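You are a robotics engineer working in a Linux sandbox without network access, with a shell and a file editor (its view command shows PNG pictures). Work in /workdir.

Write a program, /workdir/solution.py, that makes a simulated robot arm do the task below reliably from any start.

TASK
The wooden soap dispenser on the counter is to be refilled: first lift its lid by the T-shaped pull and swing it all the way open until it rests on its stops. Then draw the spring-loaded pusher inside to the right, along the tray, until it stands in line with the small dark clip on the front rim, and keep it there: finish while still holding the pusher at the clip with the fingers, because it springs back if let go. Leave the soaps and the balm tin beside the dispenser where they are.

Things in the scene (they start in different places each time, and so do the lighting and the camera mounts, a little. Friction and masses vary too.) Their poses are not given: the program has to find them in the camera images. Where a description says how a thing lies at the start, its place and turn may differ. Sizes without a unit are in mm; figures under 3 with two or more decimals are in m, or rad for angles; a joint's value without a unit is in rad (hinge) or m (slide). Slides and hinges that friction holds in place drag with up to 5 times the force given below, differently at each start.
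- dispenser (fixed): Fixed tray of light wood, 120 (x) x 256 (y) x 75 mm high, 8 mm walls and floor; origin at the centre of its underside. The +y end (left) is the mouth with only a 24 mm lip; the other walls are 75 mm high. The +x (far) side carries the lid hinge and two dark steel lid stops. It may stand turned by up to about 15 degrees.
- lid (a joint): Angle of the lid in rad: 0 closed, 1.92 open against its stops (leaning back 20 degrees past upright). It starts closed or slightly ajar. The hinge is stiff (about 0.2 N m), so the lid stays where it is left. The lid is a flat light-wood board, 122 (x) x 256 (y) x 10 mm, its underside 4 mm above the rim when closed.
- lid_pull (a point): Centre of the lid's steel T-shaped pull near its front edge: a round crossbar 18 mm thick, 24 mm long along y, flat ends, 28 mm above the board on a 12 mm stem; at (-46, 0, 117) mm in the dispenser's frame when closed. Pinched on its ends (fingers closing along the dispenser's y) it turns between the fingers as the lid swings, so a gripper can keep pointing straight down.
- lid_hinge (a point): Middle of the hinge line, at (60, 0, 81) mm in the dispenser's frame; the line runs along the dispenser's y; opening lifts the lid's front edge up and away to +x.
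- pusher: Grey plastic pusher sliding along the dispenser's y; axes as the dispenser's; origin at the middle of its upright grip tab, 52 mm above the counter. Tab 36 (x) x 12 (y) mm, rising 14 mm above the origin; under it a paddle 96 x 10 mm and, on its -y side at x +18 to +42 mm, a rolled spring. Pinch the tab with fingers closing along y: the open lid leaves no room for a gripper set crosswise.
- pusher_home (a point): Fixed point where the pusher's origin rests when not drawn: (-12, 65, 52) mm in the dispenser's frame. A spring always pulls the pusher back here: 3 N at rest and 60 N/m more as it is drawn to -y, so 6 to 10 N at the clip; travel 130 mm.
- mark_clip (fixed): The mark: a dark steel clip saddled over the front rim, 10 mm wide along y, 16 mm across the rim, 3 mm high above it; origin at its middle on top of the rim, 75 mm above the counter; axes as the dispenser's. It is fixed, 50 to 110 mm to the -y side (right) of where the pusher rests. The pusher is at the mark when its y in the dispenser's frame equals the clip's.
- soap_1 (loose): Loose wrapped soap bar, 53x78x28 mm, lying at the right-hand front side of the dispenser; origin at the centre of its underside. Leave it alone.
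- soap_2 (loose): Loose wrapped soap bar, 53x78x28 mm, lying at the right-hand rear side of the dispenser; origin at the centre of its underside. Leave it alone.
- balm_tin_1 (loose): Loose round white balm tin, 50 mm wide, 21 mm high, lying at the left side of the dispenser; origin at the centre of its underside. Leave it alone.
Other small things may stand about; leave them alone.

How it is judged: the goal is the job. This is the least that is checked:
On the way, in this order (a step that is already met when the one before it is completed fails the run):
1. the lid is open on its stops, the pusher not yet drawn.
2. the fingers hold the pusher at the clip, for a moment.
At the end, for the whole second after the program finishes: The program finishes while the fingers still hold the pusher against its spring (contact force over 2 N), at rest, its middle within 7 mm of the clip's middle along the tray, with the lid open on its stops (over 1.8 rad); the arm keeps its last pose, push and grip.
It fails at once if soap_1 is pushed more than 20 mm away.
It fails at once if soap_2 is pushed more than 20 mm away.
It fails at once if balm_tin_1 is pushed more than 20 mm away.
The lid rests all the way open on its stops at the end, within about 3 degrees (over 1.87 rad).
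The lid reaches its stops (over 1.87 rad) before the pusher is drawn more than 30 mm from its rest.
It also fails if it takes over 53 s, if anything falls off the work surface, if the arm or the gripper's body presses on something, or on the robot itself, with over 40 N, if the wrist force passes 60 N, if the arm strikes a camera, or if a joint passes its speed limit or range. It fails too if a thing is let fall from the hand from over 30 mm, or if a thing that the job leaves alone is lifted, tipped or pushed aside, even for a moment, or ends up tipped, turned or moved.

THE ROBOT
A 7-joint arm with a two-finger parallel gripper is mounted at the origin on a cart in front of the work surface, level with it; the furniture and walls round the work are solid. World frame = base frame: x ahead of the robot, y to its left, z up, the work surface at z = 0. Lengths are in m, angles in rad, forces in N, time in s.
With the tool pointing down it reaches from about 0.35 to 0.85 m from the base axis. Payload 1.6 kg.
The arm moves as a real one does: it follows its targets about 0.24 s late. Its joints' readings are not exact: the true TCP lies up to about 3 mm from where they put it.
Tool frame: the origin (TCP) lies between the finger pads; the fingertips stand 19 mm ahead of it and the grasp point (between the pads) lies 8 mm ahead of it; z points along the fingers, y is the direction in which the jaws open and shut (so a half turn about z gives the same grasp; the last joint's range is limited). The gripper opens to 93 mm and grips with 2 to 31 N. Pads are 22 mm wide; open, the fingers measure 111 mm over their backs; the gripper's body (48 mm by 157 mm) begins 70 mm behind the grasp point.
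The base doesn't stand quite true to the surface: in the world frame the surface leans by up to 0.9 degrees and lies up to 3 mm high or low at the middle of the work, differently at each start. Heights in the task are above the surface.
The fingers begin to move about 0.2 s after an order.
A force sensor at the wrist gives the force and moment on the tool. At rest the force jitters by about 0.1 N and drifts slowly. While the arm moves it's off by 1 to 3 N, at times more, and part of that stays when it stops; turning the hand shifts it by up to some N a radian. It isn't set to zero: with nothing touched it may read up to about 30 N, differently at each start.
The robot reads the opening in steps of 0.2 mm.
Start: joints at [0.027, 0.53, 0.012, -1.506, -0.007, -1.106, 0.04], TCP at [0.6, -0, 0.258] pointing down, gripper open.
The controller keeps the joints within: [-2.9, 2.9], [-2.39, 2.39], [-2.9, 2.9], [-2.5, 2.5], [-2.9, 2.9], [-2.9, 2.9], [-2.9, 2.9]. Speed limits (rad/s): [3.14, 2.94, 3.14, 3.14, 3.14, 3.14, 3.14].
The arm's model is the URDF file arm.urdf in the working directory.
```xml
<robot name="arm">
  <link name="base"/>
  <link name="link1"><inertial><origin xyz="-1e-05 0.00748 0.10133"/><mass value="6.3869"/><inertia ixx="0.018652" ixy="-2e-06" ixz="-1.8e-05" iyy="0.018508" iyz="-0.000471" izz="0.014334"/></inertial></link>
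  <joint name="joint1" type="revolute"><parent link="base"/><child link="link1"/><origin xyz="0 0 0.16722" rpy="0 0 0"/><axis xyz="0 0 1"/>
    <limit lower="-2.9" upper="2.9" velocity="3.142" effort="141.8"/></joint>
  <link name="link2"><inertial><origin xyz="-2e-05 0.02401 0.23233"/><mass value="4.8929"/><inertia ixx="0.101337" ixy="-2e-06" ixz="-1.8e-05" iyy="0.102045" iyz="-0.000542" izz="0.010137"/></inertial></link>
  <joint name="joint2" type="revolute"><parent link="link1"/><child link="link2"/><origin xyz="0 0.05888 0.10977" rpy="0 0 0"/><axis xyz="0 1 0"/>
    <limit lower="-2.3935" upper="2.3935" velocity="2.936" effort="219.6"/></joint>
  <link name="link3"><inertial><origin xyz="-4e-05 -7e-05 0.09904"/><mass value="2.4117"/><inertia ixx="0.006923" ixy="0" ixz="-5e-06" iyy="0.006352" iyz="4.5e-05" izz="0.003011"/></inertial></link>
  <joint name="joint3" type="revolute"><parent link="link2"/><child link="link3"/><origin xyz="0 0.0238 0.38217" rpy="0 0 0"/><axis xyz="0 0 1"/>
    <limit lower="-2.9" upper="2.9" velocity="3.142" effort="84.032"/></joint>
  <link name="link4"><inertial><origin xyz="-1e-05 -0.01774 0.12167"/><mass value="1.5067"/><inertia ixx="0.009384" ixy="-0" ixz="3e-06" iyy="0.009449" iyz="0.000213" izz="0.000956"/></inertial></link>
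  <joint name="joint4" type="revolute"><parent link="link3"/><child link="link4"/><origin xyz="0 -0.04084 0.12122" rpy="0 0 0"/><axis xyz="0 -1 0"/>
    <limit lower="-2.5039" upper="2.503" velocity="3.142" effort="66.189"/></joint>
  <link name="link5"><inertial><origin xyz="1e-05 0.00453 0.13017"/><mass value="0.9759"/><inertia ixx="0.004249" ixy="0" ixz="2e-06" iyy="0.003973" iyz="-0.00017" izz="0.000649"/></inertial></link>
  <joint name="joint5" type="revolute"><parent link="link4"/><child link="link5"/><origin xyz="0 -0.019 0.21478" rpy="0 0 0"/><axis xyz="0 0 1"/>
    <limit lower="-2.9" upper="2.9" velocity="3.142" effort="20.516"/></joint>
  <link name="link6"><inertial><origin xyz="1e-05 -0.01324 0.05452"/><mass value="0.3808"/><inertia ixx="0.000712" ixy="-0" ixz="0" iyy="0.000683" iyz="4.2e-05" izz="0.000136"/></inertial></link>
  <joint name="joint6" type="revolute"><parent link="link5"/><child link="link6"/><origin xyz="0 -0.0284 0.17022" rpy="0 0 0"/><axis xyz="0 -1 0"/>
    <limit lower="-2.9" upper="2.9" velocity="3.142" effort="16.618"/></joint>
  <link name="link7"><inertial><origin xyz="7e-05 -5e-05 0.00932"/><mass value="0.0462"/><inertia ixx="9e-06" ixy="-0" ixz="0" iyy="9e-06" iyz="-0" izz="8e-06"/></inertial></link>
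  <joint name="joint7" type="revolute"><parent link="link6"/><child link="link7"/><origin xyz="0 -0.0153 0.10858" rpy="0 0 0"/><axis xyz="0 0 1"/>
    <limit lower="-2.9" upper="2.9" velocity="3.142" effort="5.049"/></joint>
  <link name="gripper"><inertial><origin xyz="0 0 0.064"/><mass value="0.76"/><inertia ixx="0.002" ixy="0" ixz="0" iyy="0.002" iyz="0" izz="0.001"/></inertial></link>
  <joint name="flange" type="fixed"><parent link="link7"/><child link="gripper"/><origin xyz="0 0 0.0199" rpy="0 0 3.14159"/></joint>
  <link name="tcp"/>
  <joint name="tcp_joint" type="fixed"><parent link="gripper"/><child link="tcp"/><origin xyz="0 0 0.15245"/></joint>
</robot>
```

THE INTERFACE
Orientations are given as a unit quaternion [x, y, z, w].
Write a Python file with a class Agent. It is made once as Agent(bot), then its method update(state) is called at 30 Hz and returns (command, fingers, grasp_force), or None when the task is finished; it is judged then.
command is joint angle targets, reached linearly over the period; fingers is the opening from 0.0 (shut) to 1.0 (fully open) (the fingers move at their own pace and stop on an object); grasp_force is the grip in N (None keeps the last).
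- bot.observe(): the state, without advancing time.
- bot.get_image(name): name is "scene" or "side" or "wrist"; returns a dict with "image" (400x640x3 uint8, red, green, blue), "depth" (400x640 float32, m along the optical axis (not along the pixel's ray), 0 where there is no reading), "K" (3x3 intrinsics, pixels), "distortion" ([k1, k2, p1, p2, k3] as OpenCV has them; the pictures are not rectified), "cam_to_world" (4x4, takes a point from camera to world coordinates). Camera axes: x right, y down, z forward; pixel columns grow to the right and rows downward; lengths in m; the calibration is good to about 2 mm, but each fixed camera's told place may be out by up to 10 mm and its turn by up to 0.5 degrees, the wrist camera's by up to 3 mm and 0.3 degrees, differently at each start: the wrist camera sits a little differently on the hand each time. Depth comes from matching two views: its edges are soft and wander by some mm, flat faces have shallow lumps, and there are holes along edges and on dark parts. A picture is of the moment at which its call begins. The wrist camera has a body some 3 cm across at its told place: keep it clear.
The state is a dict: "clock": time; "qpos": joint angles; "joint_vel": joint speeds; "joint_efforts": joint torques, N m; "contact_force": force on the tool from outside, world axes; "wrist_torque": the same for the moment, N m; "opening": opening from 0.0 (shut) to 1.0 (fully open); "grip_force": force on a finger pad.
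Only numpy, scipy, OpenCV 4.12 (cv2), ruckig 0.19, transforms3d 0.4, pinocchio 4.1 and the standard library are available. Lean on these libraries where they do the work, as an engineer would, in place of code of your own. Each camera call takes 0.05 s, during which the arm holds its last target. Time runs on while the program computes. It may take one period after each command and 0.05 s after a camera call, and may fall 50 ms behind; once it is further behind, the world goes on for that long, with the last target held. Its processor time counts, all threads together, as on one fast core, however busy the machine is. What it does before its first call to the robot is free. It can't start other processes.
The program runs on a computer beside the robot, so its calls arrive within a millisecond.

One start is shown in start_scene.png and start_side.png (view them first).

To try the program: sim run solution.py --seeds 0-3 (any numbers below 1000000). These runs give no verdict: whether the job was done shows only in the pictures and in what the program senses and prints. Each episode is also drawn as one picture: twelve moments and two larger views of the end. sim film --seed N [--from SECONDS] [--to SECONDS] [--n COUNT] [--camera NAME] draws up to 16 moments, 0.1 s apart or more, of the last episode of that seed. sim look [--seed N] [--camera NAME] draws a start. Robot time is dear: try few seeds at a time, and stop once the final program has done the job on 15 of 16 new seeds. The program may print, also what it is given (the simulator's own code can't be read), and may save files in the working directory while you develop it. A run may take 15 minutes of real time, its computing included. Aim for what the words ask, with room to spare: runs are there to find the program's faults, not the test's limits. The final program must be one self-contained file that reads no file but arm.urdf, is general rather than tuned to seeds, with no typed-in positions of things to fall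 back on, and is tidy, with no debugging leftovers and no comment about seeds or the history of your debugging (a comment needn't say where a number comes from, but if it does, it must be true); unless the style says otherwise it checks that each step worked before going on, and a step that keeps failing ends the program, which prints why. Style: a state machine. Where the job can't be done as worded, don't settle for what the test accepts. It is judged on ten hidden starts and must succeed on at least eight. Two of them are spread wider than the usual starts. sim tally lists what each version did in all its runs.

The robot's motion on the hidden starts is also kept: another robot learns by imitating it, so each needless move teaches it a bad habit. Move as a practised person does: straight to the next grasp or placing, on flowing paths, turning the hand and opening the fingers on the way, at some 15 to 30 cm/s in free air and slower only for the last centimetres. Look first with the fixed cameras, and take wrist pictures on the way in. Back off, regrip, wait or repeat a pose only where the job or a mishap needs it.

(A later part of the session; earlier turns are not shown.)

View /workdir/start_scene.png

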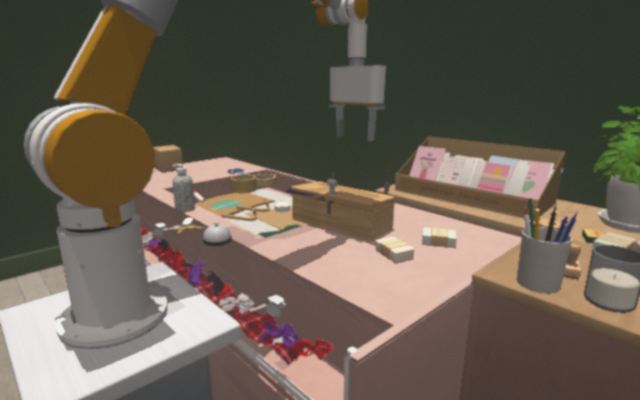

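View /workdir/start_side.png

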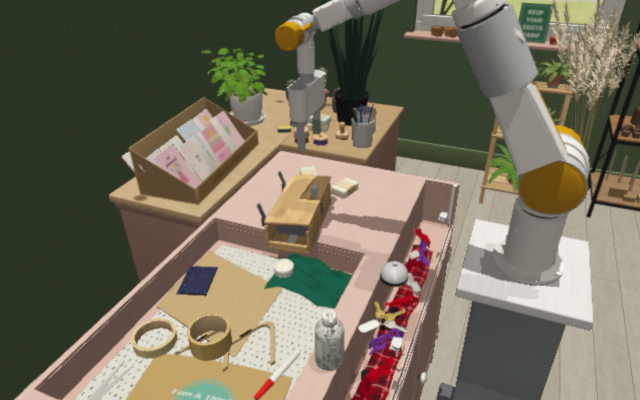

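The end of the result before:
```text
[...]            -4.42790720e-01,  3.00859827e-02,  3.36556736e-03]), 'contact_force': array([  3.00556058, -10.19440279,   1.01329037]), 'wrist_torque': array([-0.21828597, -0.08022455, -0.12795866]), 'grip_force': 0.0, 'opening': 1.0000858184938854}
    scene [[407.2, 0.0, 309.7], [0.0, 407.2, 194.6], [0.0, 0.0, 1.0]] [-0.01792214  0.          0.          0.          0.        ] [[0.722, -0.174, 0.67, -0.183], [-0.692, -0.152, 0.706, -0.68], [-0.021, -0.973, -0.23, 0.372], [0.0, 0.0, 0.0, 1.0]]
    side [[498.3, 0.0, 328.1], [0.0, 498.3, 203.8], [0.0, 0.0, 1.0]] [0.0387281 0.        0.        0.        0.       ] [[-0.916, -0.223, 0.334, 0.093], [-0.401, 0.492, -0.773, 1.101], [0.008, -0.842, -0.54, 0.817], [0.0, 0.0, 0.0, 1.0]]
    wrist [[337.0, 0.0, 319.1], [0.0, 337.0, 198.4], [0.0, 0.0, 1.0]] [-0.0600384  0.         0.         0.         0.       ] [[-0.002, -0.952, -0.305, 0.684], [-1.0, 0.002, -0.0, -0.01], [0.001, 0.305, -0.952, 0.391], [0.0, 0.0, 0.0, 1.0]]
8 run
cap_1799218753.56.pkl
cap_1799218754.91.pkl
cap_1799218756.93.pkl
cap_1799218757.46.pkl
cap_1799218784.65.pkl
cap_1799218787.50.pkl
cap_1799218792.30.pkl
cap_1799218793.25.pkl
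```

```bash
cd /workdir; cat > viz.py <<'E'
import numpy as np,cv2,pickle,glob
def cloud(c):
    K=np.array(c['K']);u,v=np.meshgrid(np.arange(640),np.arange(400))
    n=cv2.undistortPoints(np.stack([u,v],-1).reshape(-1,1,2).astype(np.float64),K,np.array(c['distortion'])).reshape(400,640,2)
    d=c['depth'];P=np.dstack([n*d[...,None],d]);T=np.array(c['cam_to_world'])
    return P@T[:3,:3].T+T[:3,3],d>0
def hv(c,lo=-.02,hi=.16):
    P,ok=cloud(c);h=cv2.applyColorMap((np.clip((P[...,2]-lo)/(hi-lo),0,1)*255).astype(np.uint8),cv2.COLORMAP_TURBO);h[~ok]=0;return h
if __name__=="__main__":
    fs=sorted(glob.glob('data/cap*'))
    rows=[]
    for f in fs:
        d=pickle.load(open(f,'rb'));rows.append(np.hstack([d['wrist']['image'][...,::-1],hv(d['wrist'])]))
    cv2.imwrite('pics/a.png',np.hstack([np.vstack(rows[:4]),np.vstack(rows[4:])])[::1,::1])
    rows=[]
    for f in fs[:4]:
        d=pickle.load(open(f,'rb'))
        rows.append(cv2.resize(np.hstack([d['scene']['image'][140:280,250:450,::-1],hv(d['scene'])[140:280,250:450],d['side']['image'][140:280,200:400,::-1],hv(d['side'])[140:280,200:400]]),None,fx=2.4,fy=2.4,interpolation=cv2.INTER_CUBIC))
    cv2.imwrite('pics/b.png',np.vstack(rows))
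E
python3 viz.py
```

View /workdir/pics/a.png

View /workdir/pics/b.png

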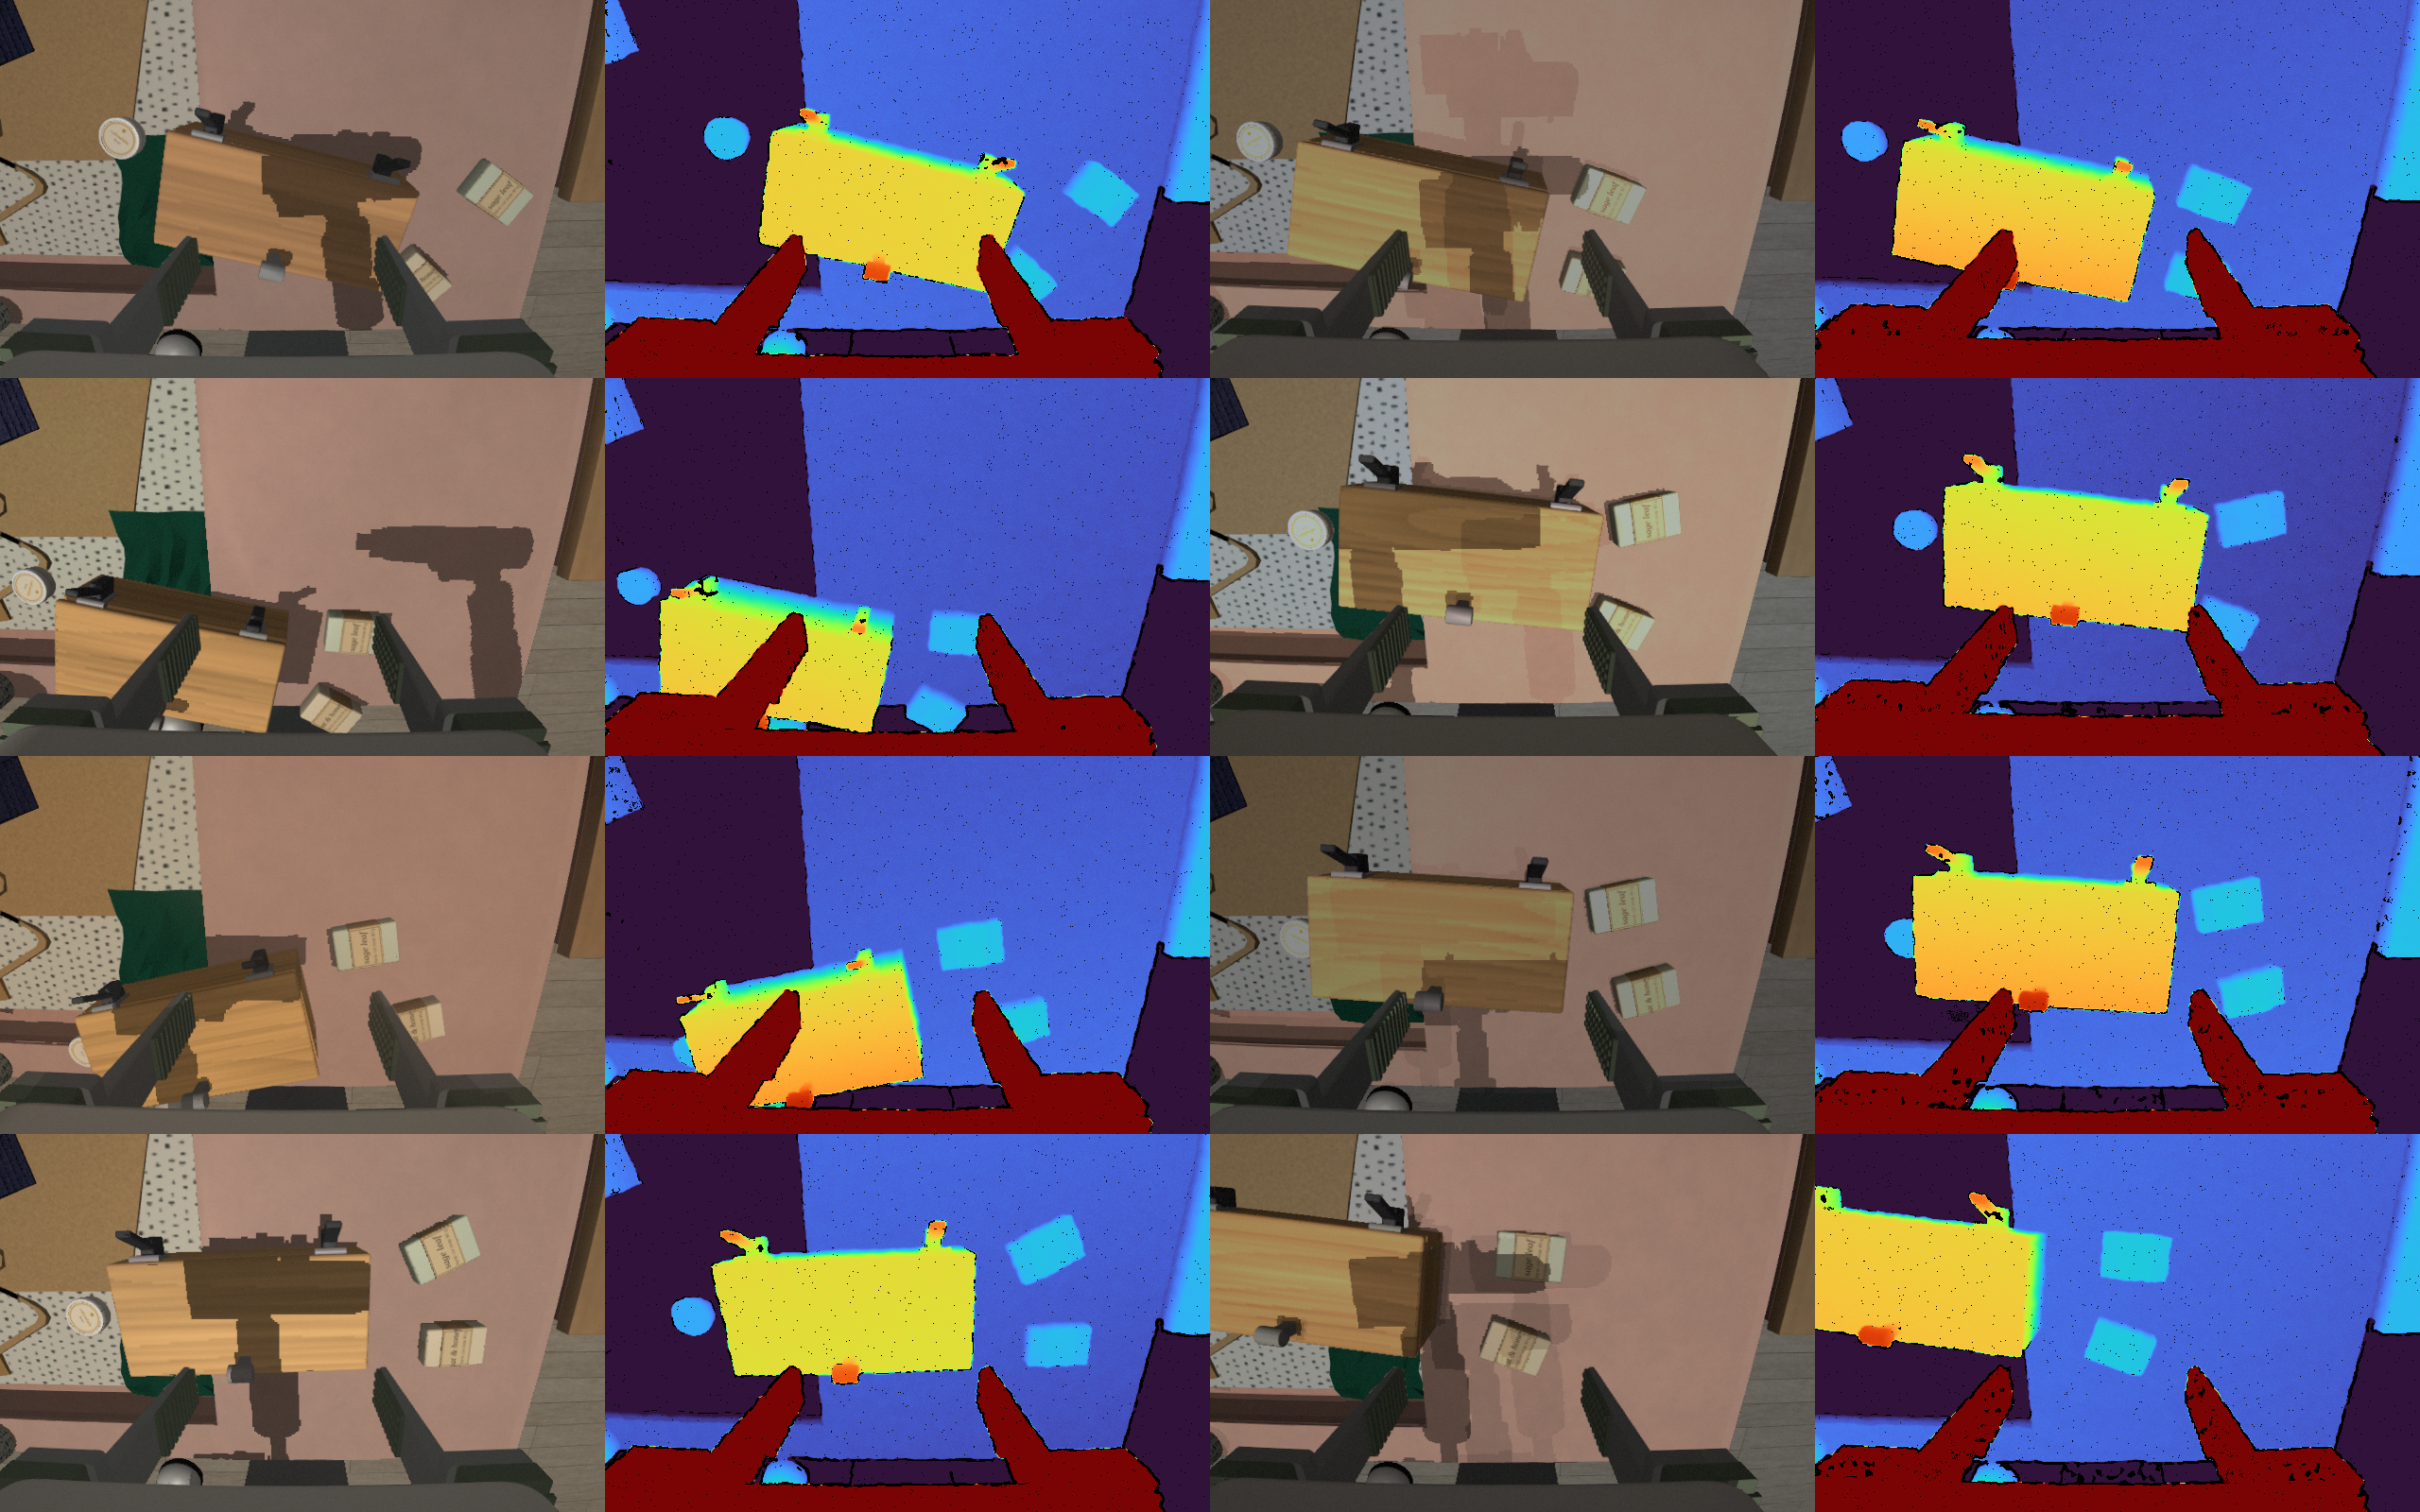

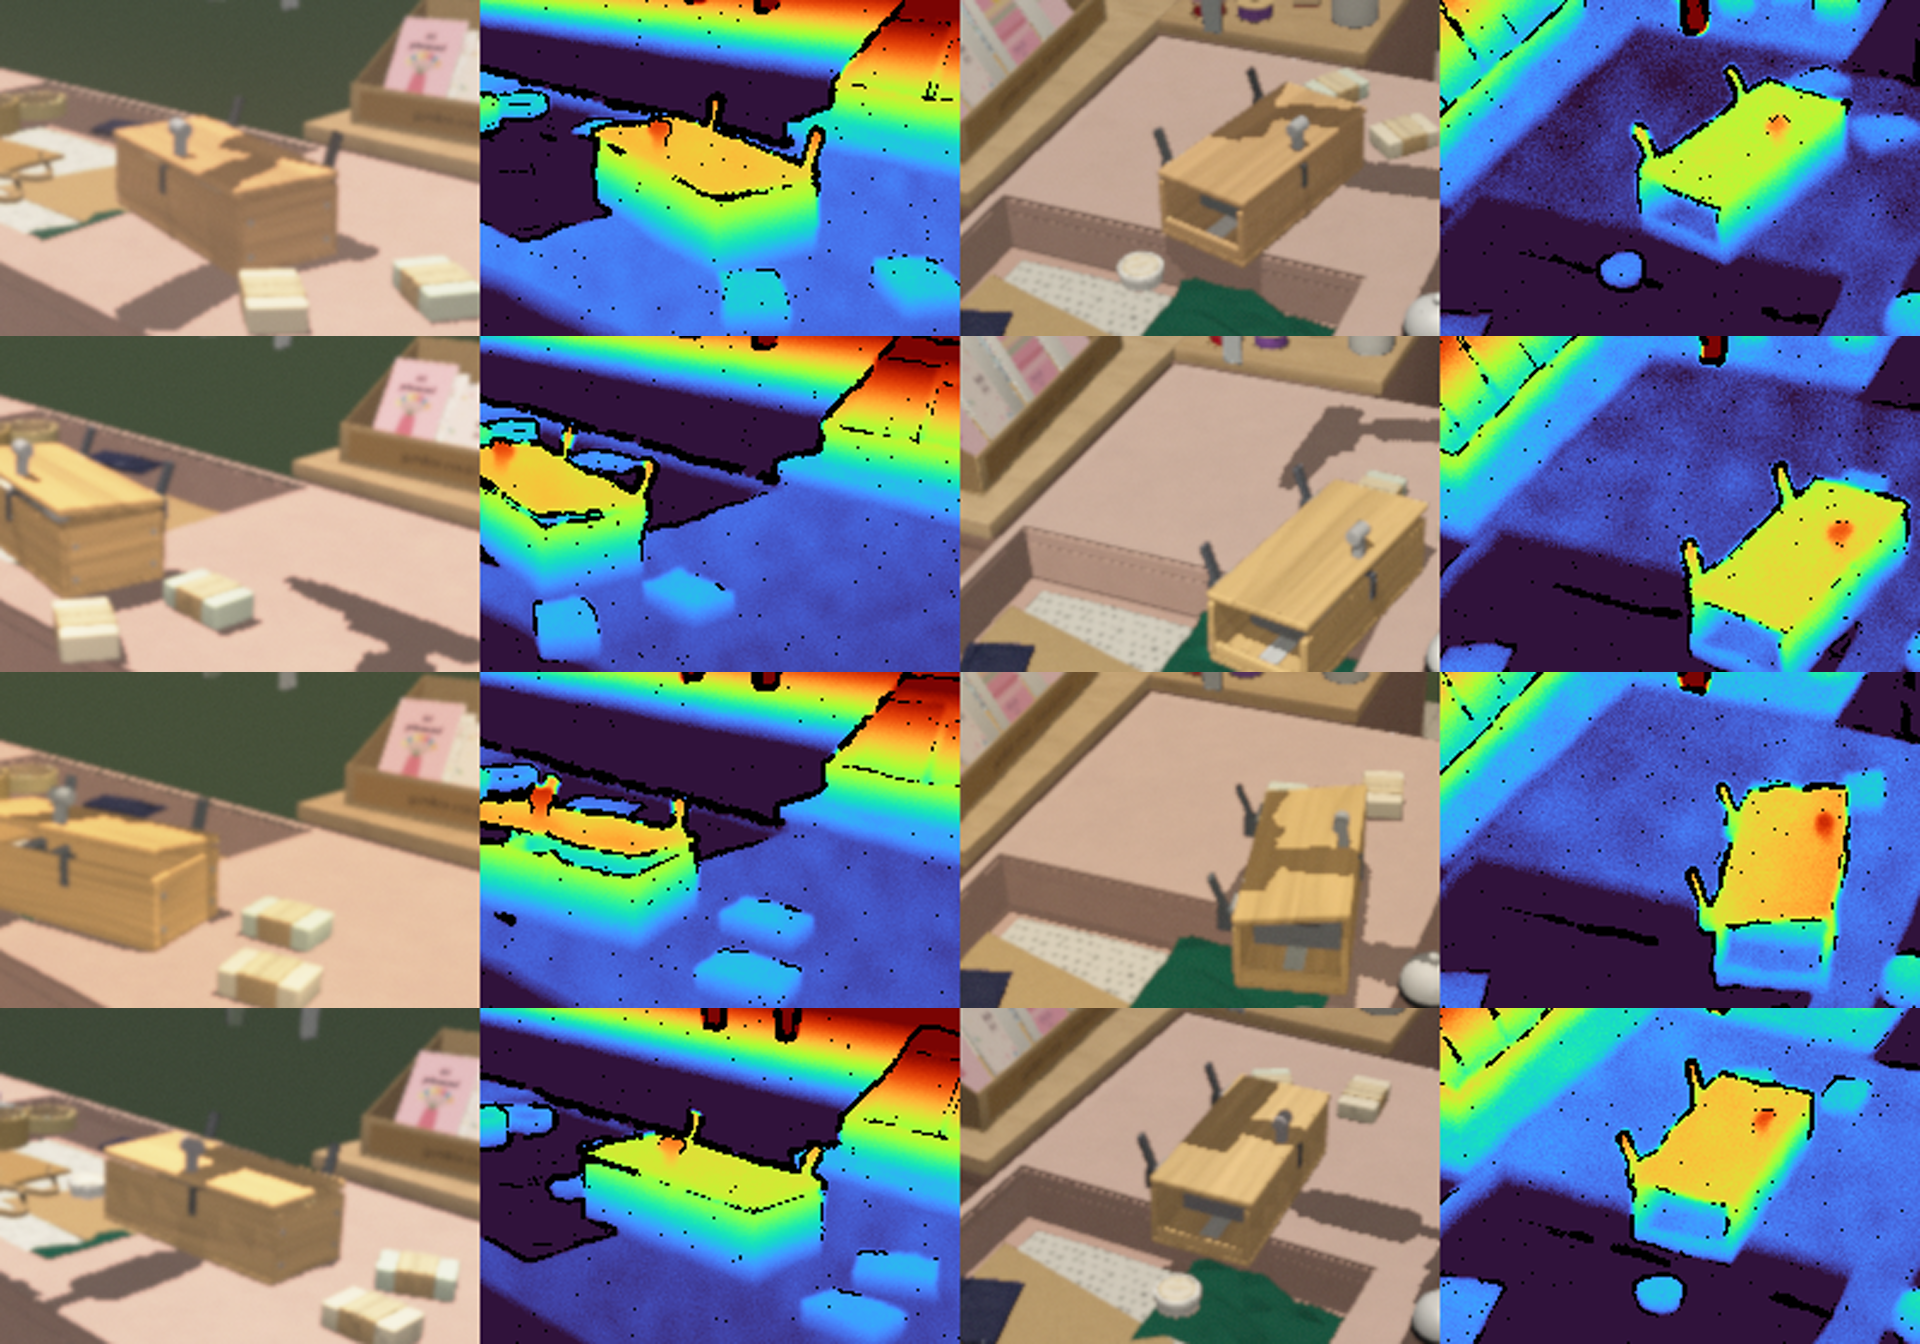

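```bash
cd /workdir; cat > per.py <<'E'
import cv2
import numpy as np
from scipy.optimize import least_squares
from scipy.spatial.transform import Rotation

cv2.setNumThreads(1)
LID_WIDTH, LID_LENGTH = 0.122, 0.256
LID_TOP = 0.089
HINGE = np.array([0.060, 0.0, 0.081])
PULL = np.array([-0.046, 0.0, 0.117])
UP = np.array([0.0, 0.0, 1.0])

def unit(v): return v/np.linalg.norm(v)

class Frame:
    def __init__(self, origin, y_axis):
        y = unit(y_axis); x = unit(np.cross(y, UP))
        self.origin = origin
        self.axes = np.column_stack([x, y, np.cross(x, y)])
    def to_world(self, p): return np.asarray(p) @ self.axes.T + self.origin
    def to_local(self, p): return (p - self.origin) @ self.axes

class View:
    _rays = {}
    def __init__(self, shot, name):
        self.K, self.distortion = np.asarray(shot["K"], float), np.asarray(shot["distortion"], float)
        self.image, self.depth = shot["image"], shot["depth"]
        pose = np.asarray(shot["cam_to_world"])
        self.axes, self.eye = pose[:3, :3], pose[:3, 3]
        if name not in self._rays:
            h, w = self.depth.shape
            xy, _ = cv2.initInverseRectificationMap(self.K, self.distortion, None, np.eye(3), (w, h), cv2.CV_32FC2)
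            self._rays[name] = np.dstack([xy, np.ones((h, w), np.float32)])
        self.rays = self._rays[name] @ self.axes.T.astype(np.float32)
        self.valid = self.depth > 0
        self.points = self.rays * self.depth[..., None] + self.eye.astype(np.float32)

def fit_plane(points, tolerances):
    keep = points
    for tol in tolerances:
        centre = keep.mean(0)
        normal = np.linalg.eigh(np.cov(keep.T))[1][:, 0]
        normal *= np.sign(normal[2])
        keep = points[np.abs((points - centre) @ normal) < tol]
    return centre, normal

def locate_dispenser(view):
    p = view.points[view.valid]
    p = p[(np.hypot(p[:,0],p[:,1]) < 0.95) & (p[:,0] > 0.25) & (np.abs(p[:,2]-0.06)<0.1)]
    low = p[np.abs(p[:,2])<0.03][::8]
    counts, edges = np.histogram(low[:,2], 15)
    level = edges[counts.argmax()]+0.002
    c,n = fit_plane(low[np.abs(low[:,2]-level)<0.012], (0.006,0.004,0.004))
    h = (p-c)@n
    p = p[(h>0.06)&(h<0.125)]
    cell=0.004
    corner = p[:,:2].min(0)-0.02
    ij = ((p[:,:2]-corner)/cell).astype(int)
    grid = np.zeros(ij.max(0)+6,np.uint8); grid[ij[:,0],ij[:,1]]=1
    grid = cv2.morphologyEx(grid,cv2.MORPH_CLOSE,np.ones((3,3),np.uint8))
    grid = cv2.morphologyEx(grid,cv2.MORPH_OPEN,np.ones((7,7),np.uint8))
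    out=[]
    for ct in cv2.findContours(grid,cv2.RETR_EXTERNAL,cv2.CHAIN_APPROX_SIMPLE)[0]:
        box = (cv2.boxPoints(cv2.minAreaRect(ct))[:,::-1]+0.5)*cell+corner
        a,b = sorted((box[1]-box[0],box[2]-box[1]),key=np.linalg.norm)
        b=b*np.sign(b[1])
        out.append((np.round(box.mean(0),3).tolist(),round(np.degrees(np.arctan2(-b[0],b[1])),1),round(np.linalg.norm(a),3),round(np.linalg.norm(b),3),round(cv2.contourArea(ct)*cell**2/.122/.256,2)))
    return out,grid,level
if __name__=="__main__":
    import glob,pickle,time
    for f in sorted(glob.glob('data/cap*')):
        d=pickle.load(open(f,'rb'))
        for n in('scene','side','wrist'):
            t=time.time();v=View(d[n],n);t1=time.time();o,g,l=locate_dispenser(v)
            print(n,round(t1-t,3),round(time.time()-t1,3),round(l,3),[tuple(map(str,x)) for x in o if x[3]>.1])
        print()
E
python3 per.py
```

```text
scene 0.13 0.056 0.004 [('[0.5490000247955322, -0.013000000268220901]', '-13.2', '0.126', '0.221', '0.65')]
side 0.111 0.028 -0.012 [('[0.5609999895095825, 0.009999999776482582]', '-15.3', '0.15', '0.266', '0.96')]
wrist 0.11 0.051 0.0 [('[0.5540000200271606, 0.008999999612569809]', '-9.9', '0.159', '0.276', '1.04')]

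scene 0.013 0.026 -0.004 [('[0.44999998807907104, 0.13899999856948853]', '-10.0', '0.121', '0.232', '0.66')]
side 0.009 0.025 -0.008 [('[0.4740000069141388, 0.1459999978542328]', '-15.9', '0.15', '0.277', '1.06')]
wrist 0.011 0.054 -0.004 [('[0.49799999594688416, 0.2150000035762787]', '-0.0', '0.128', '0.14', '0.4'), ('[0.44600000977516174, 0.08100000023841858]', '79.4', '0.131', '0.145', '0.45')]

scene 0.022 0.029 -0.004 [('[0.47699999809265137, 0.10499999672174454]', '12.9', '0.134', '0.251', '0.7')]
side 0.011 0.027 0.0 [('[0.46799999475479126, 0.10499999672174454]', '14.6', '0.137', '0.257', '0.96')]
wrist 0.01 0.048 0.0 [('[0.4749999940395355, 0.06499999761581421]', '-0.0', '0.168', '0.184', '0.63')]

scene 0.011 0.027 -0.008 [('[0.5870000123977661, 0.04899999871850014]', '3.2', '0.13', '0.243', '0.72')]
side 0.011 0.023 0.004 [('[0.593999981880188, 0.04399999976158142]', '2.2', '0.141', '0.263', '1.01')]
wrist 0.009 0.048 0.0 [('[0.5979999899864197, 0.054999999701976776]', '-0.0', '0.156', '0.268', '1.08')]

scene 0.007 0.017 0.004 [('[0.5320000052452087, 0.08299999684095383]', '-9.5', '0.122', '0.241', '0.74')]
side 0.007 0.014 -0.004 [('[0.550000011920929, 0.08799999952316284]', '-12.7', '0.139', '0.263', '0.96')]
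wrist 0.007 0.037 0.0 [('[0.5550000071525574, 0.09300000220537186]', '-15.6', '0.16', '0.289', '1.06')]

scene 0.008 0.021 -0.008 [('[0.574999988079071, -0.0]', '-3.2', '0.114', '0.183', '0.52')]
side 0.008 0.017 -0.004 [('[0.5929999947547913, 0.032999999821186066]', '-6.6', '0.139', '0.264', '0.98')]
wrist 0.008 0.03 -0.008 [('[0.5879999995231628, 0.035999998450279236]', '-6.2', '0.146', '0.272', '1.06')]

scene 0.007 0.017 0.008 [('[0.5789999961853027, 0.06400000303983688]', '-3.8', '0.116', '0.245', '0.68')]
side 0.007 0.014 0.008 [('[0.5899999737739563, 0.07199999690055847]', '-3.7', '0.14', '0.25', '0.94')]
wrist 0.007 0.031 0.0 [('[0.5989999771118164, 0.06700000166893005]', '-2.7', '0.161', '0.273', '1.06')]

scene 0.006 0.015 -0.004 [('[0.609000027179718, 0.1889999955892563]', '-4.8', '0.107', '0.223', '0.55')]
side 0.006 0.015 -0.0 [('[0.6430000066757202, 0.20100000500679016]', '-7.4', '0.156', '0.274', '1.07')]
wrist 0.006 0.032 0.0 [('[0.6259999871253967, 0.1860000044107437]', '-0.0', '0.156', '0.224', '0.88')]
```

```bash
cd /workdir; cat > solution.py <<'E'
"""Open the soap dispenser's lid, then draw its pusher to the clip and hold it there."""
from dataclasses import dataclass

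import cv2
import numpy as np
import pinocchio as pin
from scipy.interpolate import BSpline
from scipy.optimize import least_squares

cv2.setNumThreads(1)

# The dispenser, in its own frame.
LID_SIZE = np.array([0.122, 0.256])
LID_TOP_CENTRE = np.array([-0.001, 0.0, 0.089])
LID_OPEN = 1.92
HINGE = np.array([0.060, 0.0, 0.081])
PULL = np.array([-0.046, 0.0, 0.117])
PULL_RADIUS = 0.009
UP = np.array([0.0, 0.0, 1.0])


def unit(vector):
    return vector / np.linalg.norm(vector)


def on_lid(point, angle):
    """Where a point of the closed lid is once the lid has swung by angle."""
    return HINGE + pin.rpy.rpyToMatrix(0.0, angle, 0.0) @ (point - HINGE)


class Frame:
    """The dispenser's frame in the world."""

    def __init__(self, origin, y_axis):
        y = unit(y_axis)
        x = unit(np.cross(y, UP))
        self.origin = origin
        self.axes = np.column_stack([x, y, np.cross(x, y)])

    def to_world(self, local):
        return local @ self.axes.T + self.origin

    def to_local(self, world):
        return (world - self.origin) @ self.axes


class View:
    """A picture, with its depth as world points at half resolution."""

    def __init__(self, shot):
        self.image = shot["image"]
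        self.K = np.asarray(shot["K"], float)
        self.distortion = np.asarray(shot["distortion"], float)
        pose = np.asarray(shot["cam_to_world"])
        self.axes, self.eye = pose[:3, :3], pose[:3, 3]
        depth = shot["depth"][::2, ::2]
        self.valid = depth > 0
        self.rays = self.pixel_rays(self.K.tobytes(), self.distortion.tobytes(), depth.shape) @ self.axes.T
        self.points = self.eye + self.rays * depth[..., None]

    @staticmethod
    @__import__('functools').cache
    def pixel_rays(K, distortion, shape):
        pixels = 2.0 * np.indices(shape)[::-1].reshape(2, -1).T
        xy = cv2.undistortPoints(np.ascontiguousarray(pixels), np.frombuffer(K).reshape(3, 3), np.frombuffer(distortion))
        return np.dstack([xy.reshape(*shape, 2), np.ones(shape)])


def fit_plane(points, tolerances):
    """Centre and upward normal of a plane, refitted to ever closer points."""
    inliers = points
    for tolerance in (*tolerances, 0.0):
        centre = inliers.mean(axis=0)
        normal = np.linalg.eigh(np.cov(inliers.T))[1][:, 0]
        closer = points[np.abs((points - centre) @ normal) < tolerance]
        if len(closer) < 20:
            break
        inliers = closer
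    return centre, normal * np.sign(normal[2])


def square(size):
    return np.ones((size, size), np.uint8)


def lid_candidates(view):
    """Raised patches in reach, as (misfit to the lid's outline, frame)."""
    points = view.points[view.valid]
    points = points[(points[:, 0] > 0.25) & (np.hypot(points[:, 0], points[:, 1]) < 0.95)]
    low = points[np.abs(points[:, 2]) < 0.03]
    counts, levels = np.histogram(low[:, 2], 15)
    centre, normal = fit_plane(low[np.abs(low[:, 2] - levels[counts.argmax()]) < 0.012], (0.006, 0.004))
    height = (points - centre) @ normal
    raised = points[(height > 0.072) & (height < 0.125), :2]
    if not len(raised):
        return
    cell = 0.005
    corner = raised.min(axis=0) - 4 * cell
    cells = ((raised - corner) / cell).astype(int)
    grid = np.zeros(cells.max(axis=0)[::-1] + 5, np.uint8)
    grid[cells[:, 1], cells[:, 0]] = 1
    grid = cv2.morphologyEx(grid, cv2.MORPH_CLOSE, square(5))
    grid = cv2.morphologyEx(grid, cv2.MORPH_OPEN, cv2.getStructuringElement(cv2.MORPH_ELLIPSE, (9, 9)))
    for outline in cv2.findContours(grid, cv2.RETR_EXTERNAL, cv2.CHAIN_APPROX_SIMPLE)[0]:
        box = (cv2.boxPoints(cv2.minAreaRect(outline)).astype(float) + 0.5) * cell + corner
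        short, long = sorted((box[1] - box[0], box[2] - box[1]), key=np.linalg.norm)
        size = np.linalg.norm([short, long], axis=1)
        area = cv2.contourArea(outline) * cell ** 2
        misfit = np.abs(size / LID_SIZE - 1).sum() + abs(area / LID_SIZE.prod() - 1)
        if misfit < 1.0 and abs(long[1]) > abs(long[0]):
            yield misfit, Frame(np.append(box.mean(axis=0), 0.0), np.append(long * np.sign(long[1]), 0.0))


def measure_lid(view, guess):
    """The dispenser's frame and the lid's angle, from the lid's top face in a wrist picture."""
    local = guess.to_local(view.points)
    x, y, z = np.abs(local[..., 0]), np.abs(local[..., 1]), local[..., 2]
    near = view.valid & (x < 0.11) & (y < 0.18)
    core = near & (x < 0.04) & (y < 0.10) & (z > 0.07) & (z < 0.13)
    if core.sum() < 300:
        return None
    centre, normal = fit_plane(view.points[core], (0.006, 0.003, 0.002))
    height = (view.points - centre) @ normal
    face = cv2.morphologyEx((near & (np.abs(height) < 0.003)).astype(np.uint8), cv2.MORPH_CLOSE, square(3))
    centre, normal = fit_plane(view.points[near & (np.abs(height) < 0.003)][::3], (0.0015,))

    # Only true edges count: not the picture's border, nor the outline of anything above the lid.
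    hidden = cv2.dilate((view.valid & (height > 0.008)).astype(np.uint8), square(9))
    hidden[:2] = hidden[-2:] = hidden[:, :2] = hidden[:, -2:] = 1
    outline = max(cv2.findContours(face, cv2.RETR_EXTERNAL, cv2.CHAIN_APPROX_NONE)[0], key=cv2.contourArea)[:, 0]
    outline = outline[hidden[outline[:, 1], outline[:, 0]] == 0]
    if len(outline) < 100:
        return None
    rays = view.rays[outline[:, 1], outline[:, 0]]
    edge = view.eye + rays * ((centre - view.eye) @ normal / (rays @ normal))[:, None]
    across = unit(np.cross(guess.axes[:, 1], normal))
    basis = np.array([across, np.cross(normal, across)])
    flat = (edge - centre) @ basis.T

    def overhang(fit):
        c, s = np.cos(fit[2]), np.sin(fit[2])
        return (flat - fit[:2]) @ np.array([[c, -s], [s, c]])

    def residuals(fit):
        return np.append((np.abs(overhang(fit)) - LID_SIZE / 2).max(axis=1) - fit[3], 2 * fit[3])

    start = np.append(basis @ (guess.to_world(LID_TOP_CENTRE) - centre), [0.0, 0.0])
    fit = least_squares(residuals, start, loss="soft_l1", f_scale=0.001, x_scale=[1, 1, 10, 1], max_nfev=30)
    if np.mean(np.abs(fit.fun) < 0.003) < 0.7:
        return None
    frame = Frame(np.zeros(3), np.array([-np.sin(fit.x[2]), np.cos(fit.x[2])]) @ basis)
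    angle = np.arctan2(normal @ frame.axes[:, 0], normal @ frame.axes[:, 2])
    frame.origin = centre + fit.x[:2] @ basis - frame.axes @ on_lid(LID_TOP_CENTRE, angle)
    l = frame.to_local(view.points[view.valid]) - on_lid(PULL, angle)
    l = l[(np.abs(l) < [0.02,0.025,0.015]).all(1) & (l[:,2]>-0.004)]
    if len(l)>10: print('   pull',len(l),(np.percentile(l,[3,50,97],axis=0).T*1000).round(1).tolist(),'grow',round(fit.x[3]*1e3,2),np.mean(np.abs(fit.fun) < 0.003).round(2),len(flat),fit.nfev)
    return frame, angle
E
cat > t1.py <<'E'
from solution import *
import glob,pickle,time
yaw=lambda f:round(np.degrees(np.arctan2(-f.axes[0,1],f.axes[1,1])),2)
for f in sorted(glob.glob('data/cap*')):
    d=pickle.load(open(f,'rb'))
    t=time.time();c=[x for n in('scene','side') for x in lid_candidates(View(d[n]))];t1=time.time()
    for m,fr in c: print(round(m,2),fr.origin.round(3),yaw(fr))
    g=min(c,key=lambda x:x[0])[1]
    t2=time.time();r=measure_lid(View(d['wrist']),g);t3=time.time()
    if r: print('  ->',r[0].origin.round(4),yaw(r[0]),round(r[1],3),r[0].axes[2,1].round(4))
    print('t',round(t1-t,3),round(t3-t2,3))
E
OMP_NUM_THREADS=1 python3 t1.py
```

```text
0.62 [ 0.549 -0.024  0.   ] -13.39
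0.17 [0.553 0.01  0.   ] -15.71
   pull 108 [[-9.4, 2.9, 6.1], [-10.5, 0.0, 10.3], [-2.0, 6.5, 9.2]] grow -2.8 1.0 281 10
  -> [0.558  0.0092 0.0022] -14.38 0.011 0.01
t 0.045 0.043
0.49 [0.453 0.13  0.   ] -11.89
0.16 [0.475 0.151 0.   ] -11.31
t 0.024 0.016
0.19 [0.467 0.101 0.   ] 9.21
   pull 99 [[-3.9, 3.9, 7.4], [-11.1, -2.6, 14.9], [-2.5, 5.0, 10.3]] grow -2.77 0.95 162 11
  -> [4.715e-01 1.084e-01 3.000e-04] 12.37 0.164 0.0013
t 0.039 0.093
0.86 [0.586 0.011 0.   ] 4.09
0.26 [0.59  0.043 0.   ] 3.81
   pull 127 [[-7.8, 1.7, 6.7], [-11.2, -0.7, 11.0], [-2.1, 6.4, 9.4]] grow -3.03 0.99 332 6
  -> [5.918e-01 5.070e-02 3.000e-04] 1.83 -0.012 0.0036
t 0.043 0.045
0.62 [0.53  0.063 0.   ] -2.29
0.23 [0.551 0.085 0.   ] -11.63
   pull 37 [[-5.4, 2.1, 17.4], [-12.6, -10.6, -5.5], [-1.1, 6.6, 11.3]] grow -2.58 0.98 331 6
  -> [ 0.5503  0.0886 -0.0013] -12.44 0.151 -0.0061
t 0.032 0.108
0.79 [0.584 0.003 0.   ] -6.34
0.26 [0.592 0.038 0.   ] -5.44
   pull 134 [[-7.6, 2.4, 7.0], [-11.6, -1.3, 11.1], [-1.3, 7.1, 9.7]] grow -2.6 0.98 321 7
  -> [ 0.5933  0.035  -0.0045] -6.73 0.112 0.0102
t 0.038 0.081
0.55 [0.585 0.048 0.   ] 0.0
0.21 [0.59  0.073 0.   ] -3.81
   pull 137 [[-6.0, 2.8, 7.6], [-11.1, -0.5, 12.5], [-3.0, 6.9, 9.5]] grow -2.15 0.98 353 7
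  -> [0.5875 0.0625 0.001 ] -4.05 0.139 0.0008
t 0.044 0.054
0.17 [0.634 0.205 0.   ] -6.95
   pull 154 [[-7.2, 1.5, 6.7], [-10.6, -2.2, 12.5], [-2.4, 6.4, 9.1]] grow -2.91 1.0 251 8
  -> [0.6305 0.2042 0.0041] -8.27 0.041 0.0097
t 0.036 0.045
```

```bash
cd /workdir; cp solution.py part1.py; cat > dev0.py <<'E'
exec(open('/workdir/part1.py').read())
import pickle,time
from ruckig import InputParameter, OutputParameter, Ruckig, Synchronization
PERIOD=1/30
GRASP_AHEAD=0.008
TAB=np.array([-0.012,0.065,0.052])
def heading(f): return np.arctan2(-f.axes[0,1],f.axes[1,1])
class Arm:
    def __init__(self,q):
        self.model=pin.buildModelFromUrdf("arm.urdf"); self.data=self.model.createData()
        self.tcp=self.model.getFrameId("tcp"); self.rest=np.array(q); self.q=np.array(q)
    def hand(self,q):
        pin.framesForwardKinematics(self.model,self.data,np.asarray(q))
        T=self.data.oMf[self.tcp]
        return T.translation+GRASP_AHEAD*T.rotation[:,2],T.rotation.copy()
    def solve(self,p,yaw):
        R=pin.rpy.rpyToMatrix(0,np.pi,yaw)
        t=p-GRASP_AHEAD*R[:,2]
        for i in range(3):
            J=pin.computeFrameJacobian(self.model,self.data,self.q,self.tcp,pin.LOCAL_WORLD_ALIGNED)
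            T=pin.updateFramePlacement(self.model,self.data,self.tcp)
            e=np.append(t-T.translation,pin.log3(R@T.rotation.T))
            Ji=J.T@np.linalg.inv(J@J.T+1e-5*np.eye(6))
            self.q=self.q+Ji@e
        return self.q
def curve(*c):
    c=np.array(c);k=min(3,len(c)-1)
    return BSpline(np.r_[np.zeros(k),np.linspace(0,1,len(c)-k+1),np.ones(k)],c,k)(np.linspace(0,1,200))
class Move:
    def __init__(self,pts,yaw0,yaw1,speed,slow,slowd):
        self.pts=pts;self.s=np.r_[0,np.cumsum(np.linalg.norm(np.diff(pts,axis=0),axis=1))]
        self.yaws=yaw0,yaw1;self.speed,self.slow,self.slowd=speed,slow,slowd
        self.otg=Ruckig(5,PERIOD);self.inp=i=InputParameter(5);self.out=OutputParameter(5)
        i.synchronization=Synchronization.No
        i.current_position=[0]*5;i.target_position=[self.s[-1],0,0,0,0]
        i.max_acceleration=[.7,.4,.4,.4,2];i.max_jerk=[5,4,4,4,20];self.done=False;self.left=self.s[-1]
    def aim(self,p,yaw): self.inp.target_position=[self.s[-1],*(p-self.pts[-1]),yaw-self.yaws[1]]
    def step(self):
        v=min(self.speed,np.sqrt(self.slow**2+2*.35*max(0,self.left-self.slowd)))
        self.inp.max_velocity=[v,.08,.08,.08,.5]
        r=self.otg.update(self.inp,self.out);self.out.pass_to_input(self.inp)
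        self.done=self.out.time>=self.out.trajectory.duration
        s,*d,dy=self.out.new_position;self.left=self.s[-1]-s
        u=np.clip(s/(.7*self.s[-1]),0,1)
        return np.array([np.interp(s,self.s,c) for c in self.pts.T])+d,self.yaws[0]+(self.yaws[1]-self.yaws[0])*u*u*(3-2*u)+dy
class Agent:
    def __init__(s,bot):
        s.bot=bot;s.st=bot.observe();s.arm=Arm(s.st['qpos']);s.p,R=s.arm.hand(s.st['qpos']);s.yaw=np.arctan2(-R[0,1],R[1,1]);print(R.round(2))
        s.open=1;s.grip=20;s.log=[];s.shots=[];s.g=s.run();s.ph=''
    def shot(s,n):
        sh=s.bot.get_image(n);s.shots.append((s.ph,n,s.st['clock'],sh,s.here,getattr(s,'f',None) and (s.f.origin,s.f.axes[:,1])));return View(sh)
    def wait(s,t):
        for i in range(int(t*30)): yield
    def run(s):
        s.f=min([x for n in('scene','side') for x in lid_candidates(View(s.bot.get_image(n)))],key=lambda x:x[0])[1];a=.08
        g=s.f.to_world(on_lid(PULL,a));s.ph='reach'
        m=Move(curve(s.p,g+UP*.125,g+UP*.09,g),s.yaw,heading(s.f),.25,.07,.025);s.open=.55
        hs=[.10,.06]
        while not m.done:
            if hs and s.here[2]-g[2]<hs[0]:
                hs.pop(0);r=measure_lid(s.shot('wrist'),s.f)
                if r: s.f,a=r;g=s.f.to_world(on_lid(PULL,a));m.aim(g,heading(s.f));print(s.st['clock'],s.f.origin,np.degrees(heading(s.f)),a)
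            s.p,s.yaw=m.step();yield
        yield from s.wait(.2)
        s.ph='grip';s.open=0;yield from s.wait(1.0);s.shot('wrist')
        s.ph='swing'
        m=Move(np.array([s.f.to_world(on_lid(PULL,t)) for t in np.linspace(a,LID_OPEN+.03,200)]),s.yaw,s.yaw,.15,.03,.015)
        while not m.done: s.p,s.yaw=m.step();yield
        yield from s.wait(.6);s.ph='release';s.open=.45;yield from s.wait(.6);s.shot('wrist')
        s.ph='cross';W=lambda *p:s.f.to_world(np.array(p))
        m=Move(curve(s.p,W(.134,0,.215),W(.12,.005,.245),W(.03,.05,.24),W(-.015,.065,.19),W(-.015,.065,.12),W(-.015,.065,.056)),s.yaw,s.yaw,.25,.07,.03)
        k=0
        while not m.done:
            k+=1
            if k%7==0 and k>15: s.shot('wrist')
            s.p,s.yaw=m.step();yield
        yield from s.wait(.2)
        s.ph='grip2';s.open=0;s.grip=28;yield from s.wait(1.0);s.shot('wrist');s.ph='draw'
        m=Move(curve(s.p,s.p-s.f.axes[:,1]*.08),s.yaw,s.yaw,.15,.05,.01)
        while not m.done: s.p,s.yaw=m.step();yield
        yield from s.wait(.8)
        for n in('wrist','scene','side'): s.shot(n)
    def update(s,st):
        s.st=st;s.here=s.arm.hand(st['qpos'])[0]
        try: next(s.g)
        except StopIteration:
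            fn=f'/workdir/data/run_{time.time():.2f}.pkl';print(fn);pickle.dump((s.log,s.shots,(s.f.origin,s.f.axes[:,1])),open(fn,'wb'));return None
        q=s.arm.solve(s.p,s.yaw);s.log.append((s.ph,st,s.p,s.here,q))
        return q,s.open,s.grip
E
python3 - <<'E'
import re
s=open('/workdir/part1.py').read().replace("2 * fit[3])","0.5 * (fit[3]+0.0025))")
open('/workdir/part1.py','w').write(s)
exec(open('/workdir/dev0.py').read())
a=Arm([0.027, 0.53, 0.012, -1.506, -0.007, -1.106, 0.04]);print(a.hand(a.q));print(a.solve(a.hand(a.q)[0],0))
m=Move(curve(np.zeros(3),np.ones(3)*.1),0,0,.25,.07,.02);n=0
while not m.done: m.step();n+=1
print(n,m.left)
E
```

```text
(array([ 5.99868132e-01, -1.03387669e-04,  2.49334892e-01]), array([[ 9.99999812e-01,  4.96484244e-04, -3.58725603e-04],
       [ 4.96410860e-04, -9.99999856e-01, -2.04627977e-04],
       [-3.58827146e-04,  2.04449863e-04, -9.99999915e-01]]))
[-0.46474678  0.4874188   0.74311441 -1.66608982 -0.3581127  -1.12921408
 -2.76584155]
46 0.0
```

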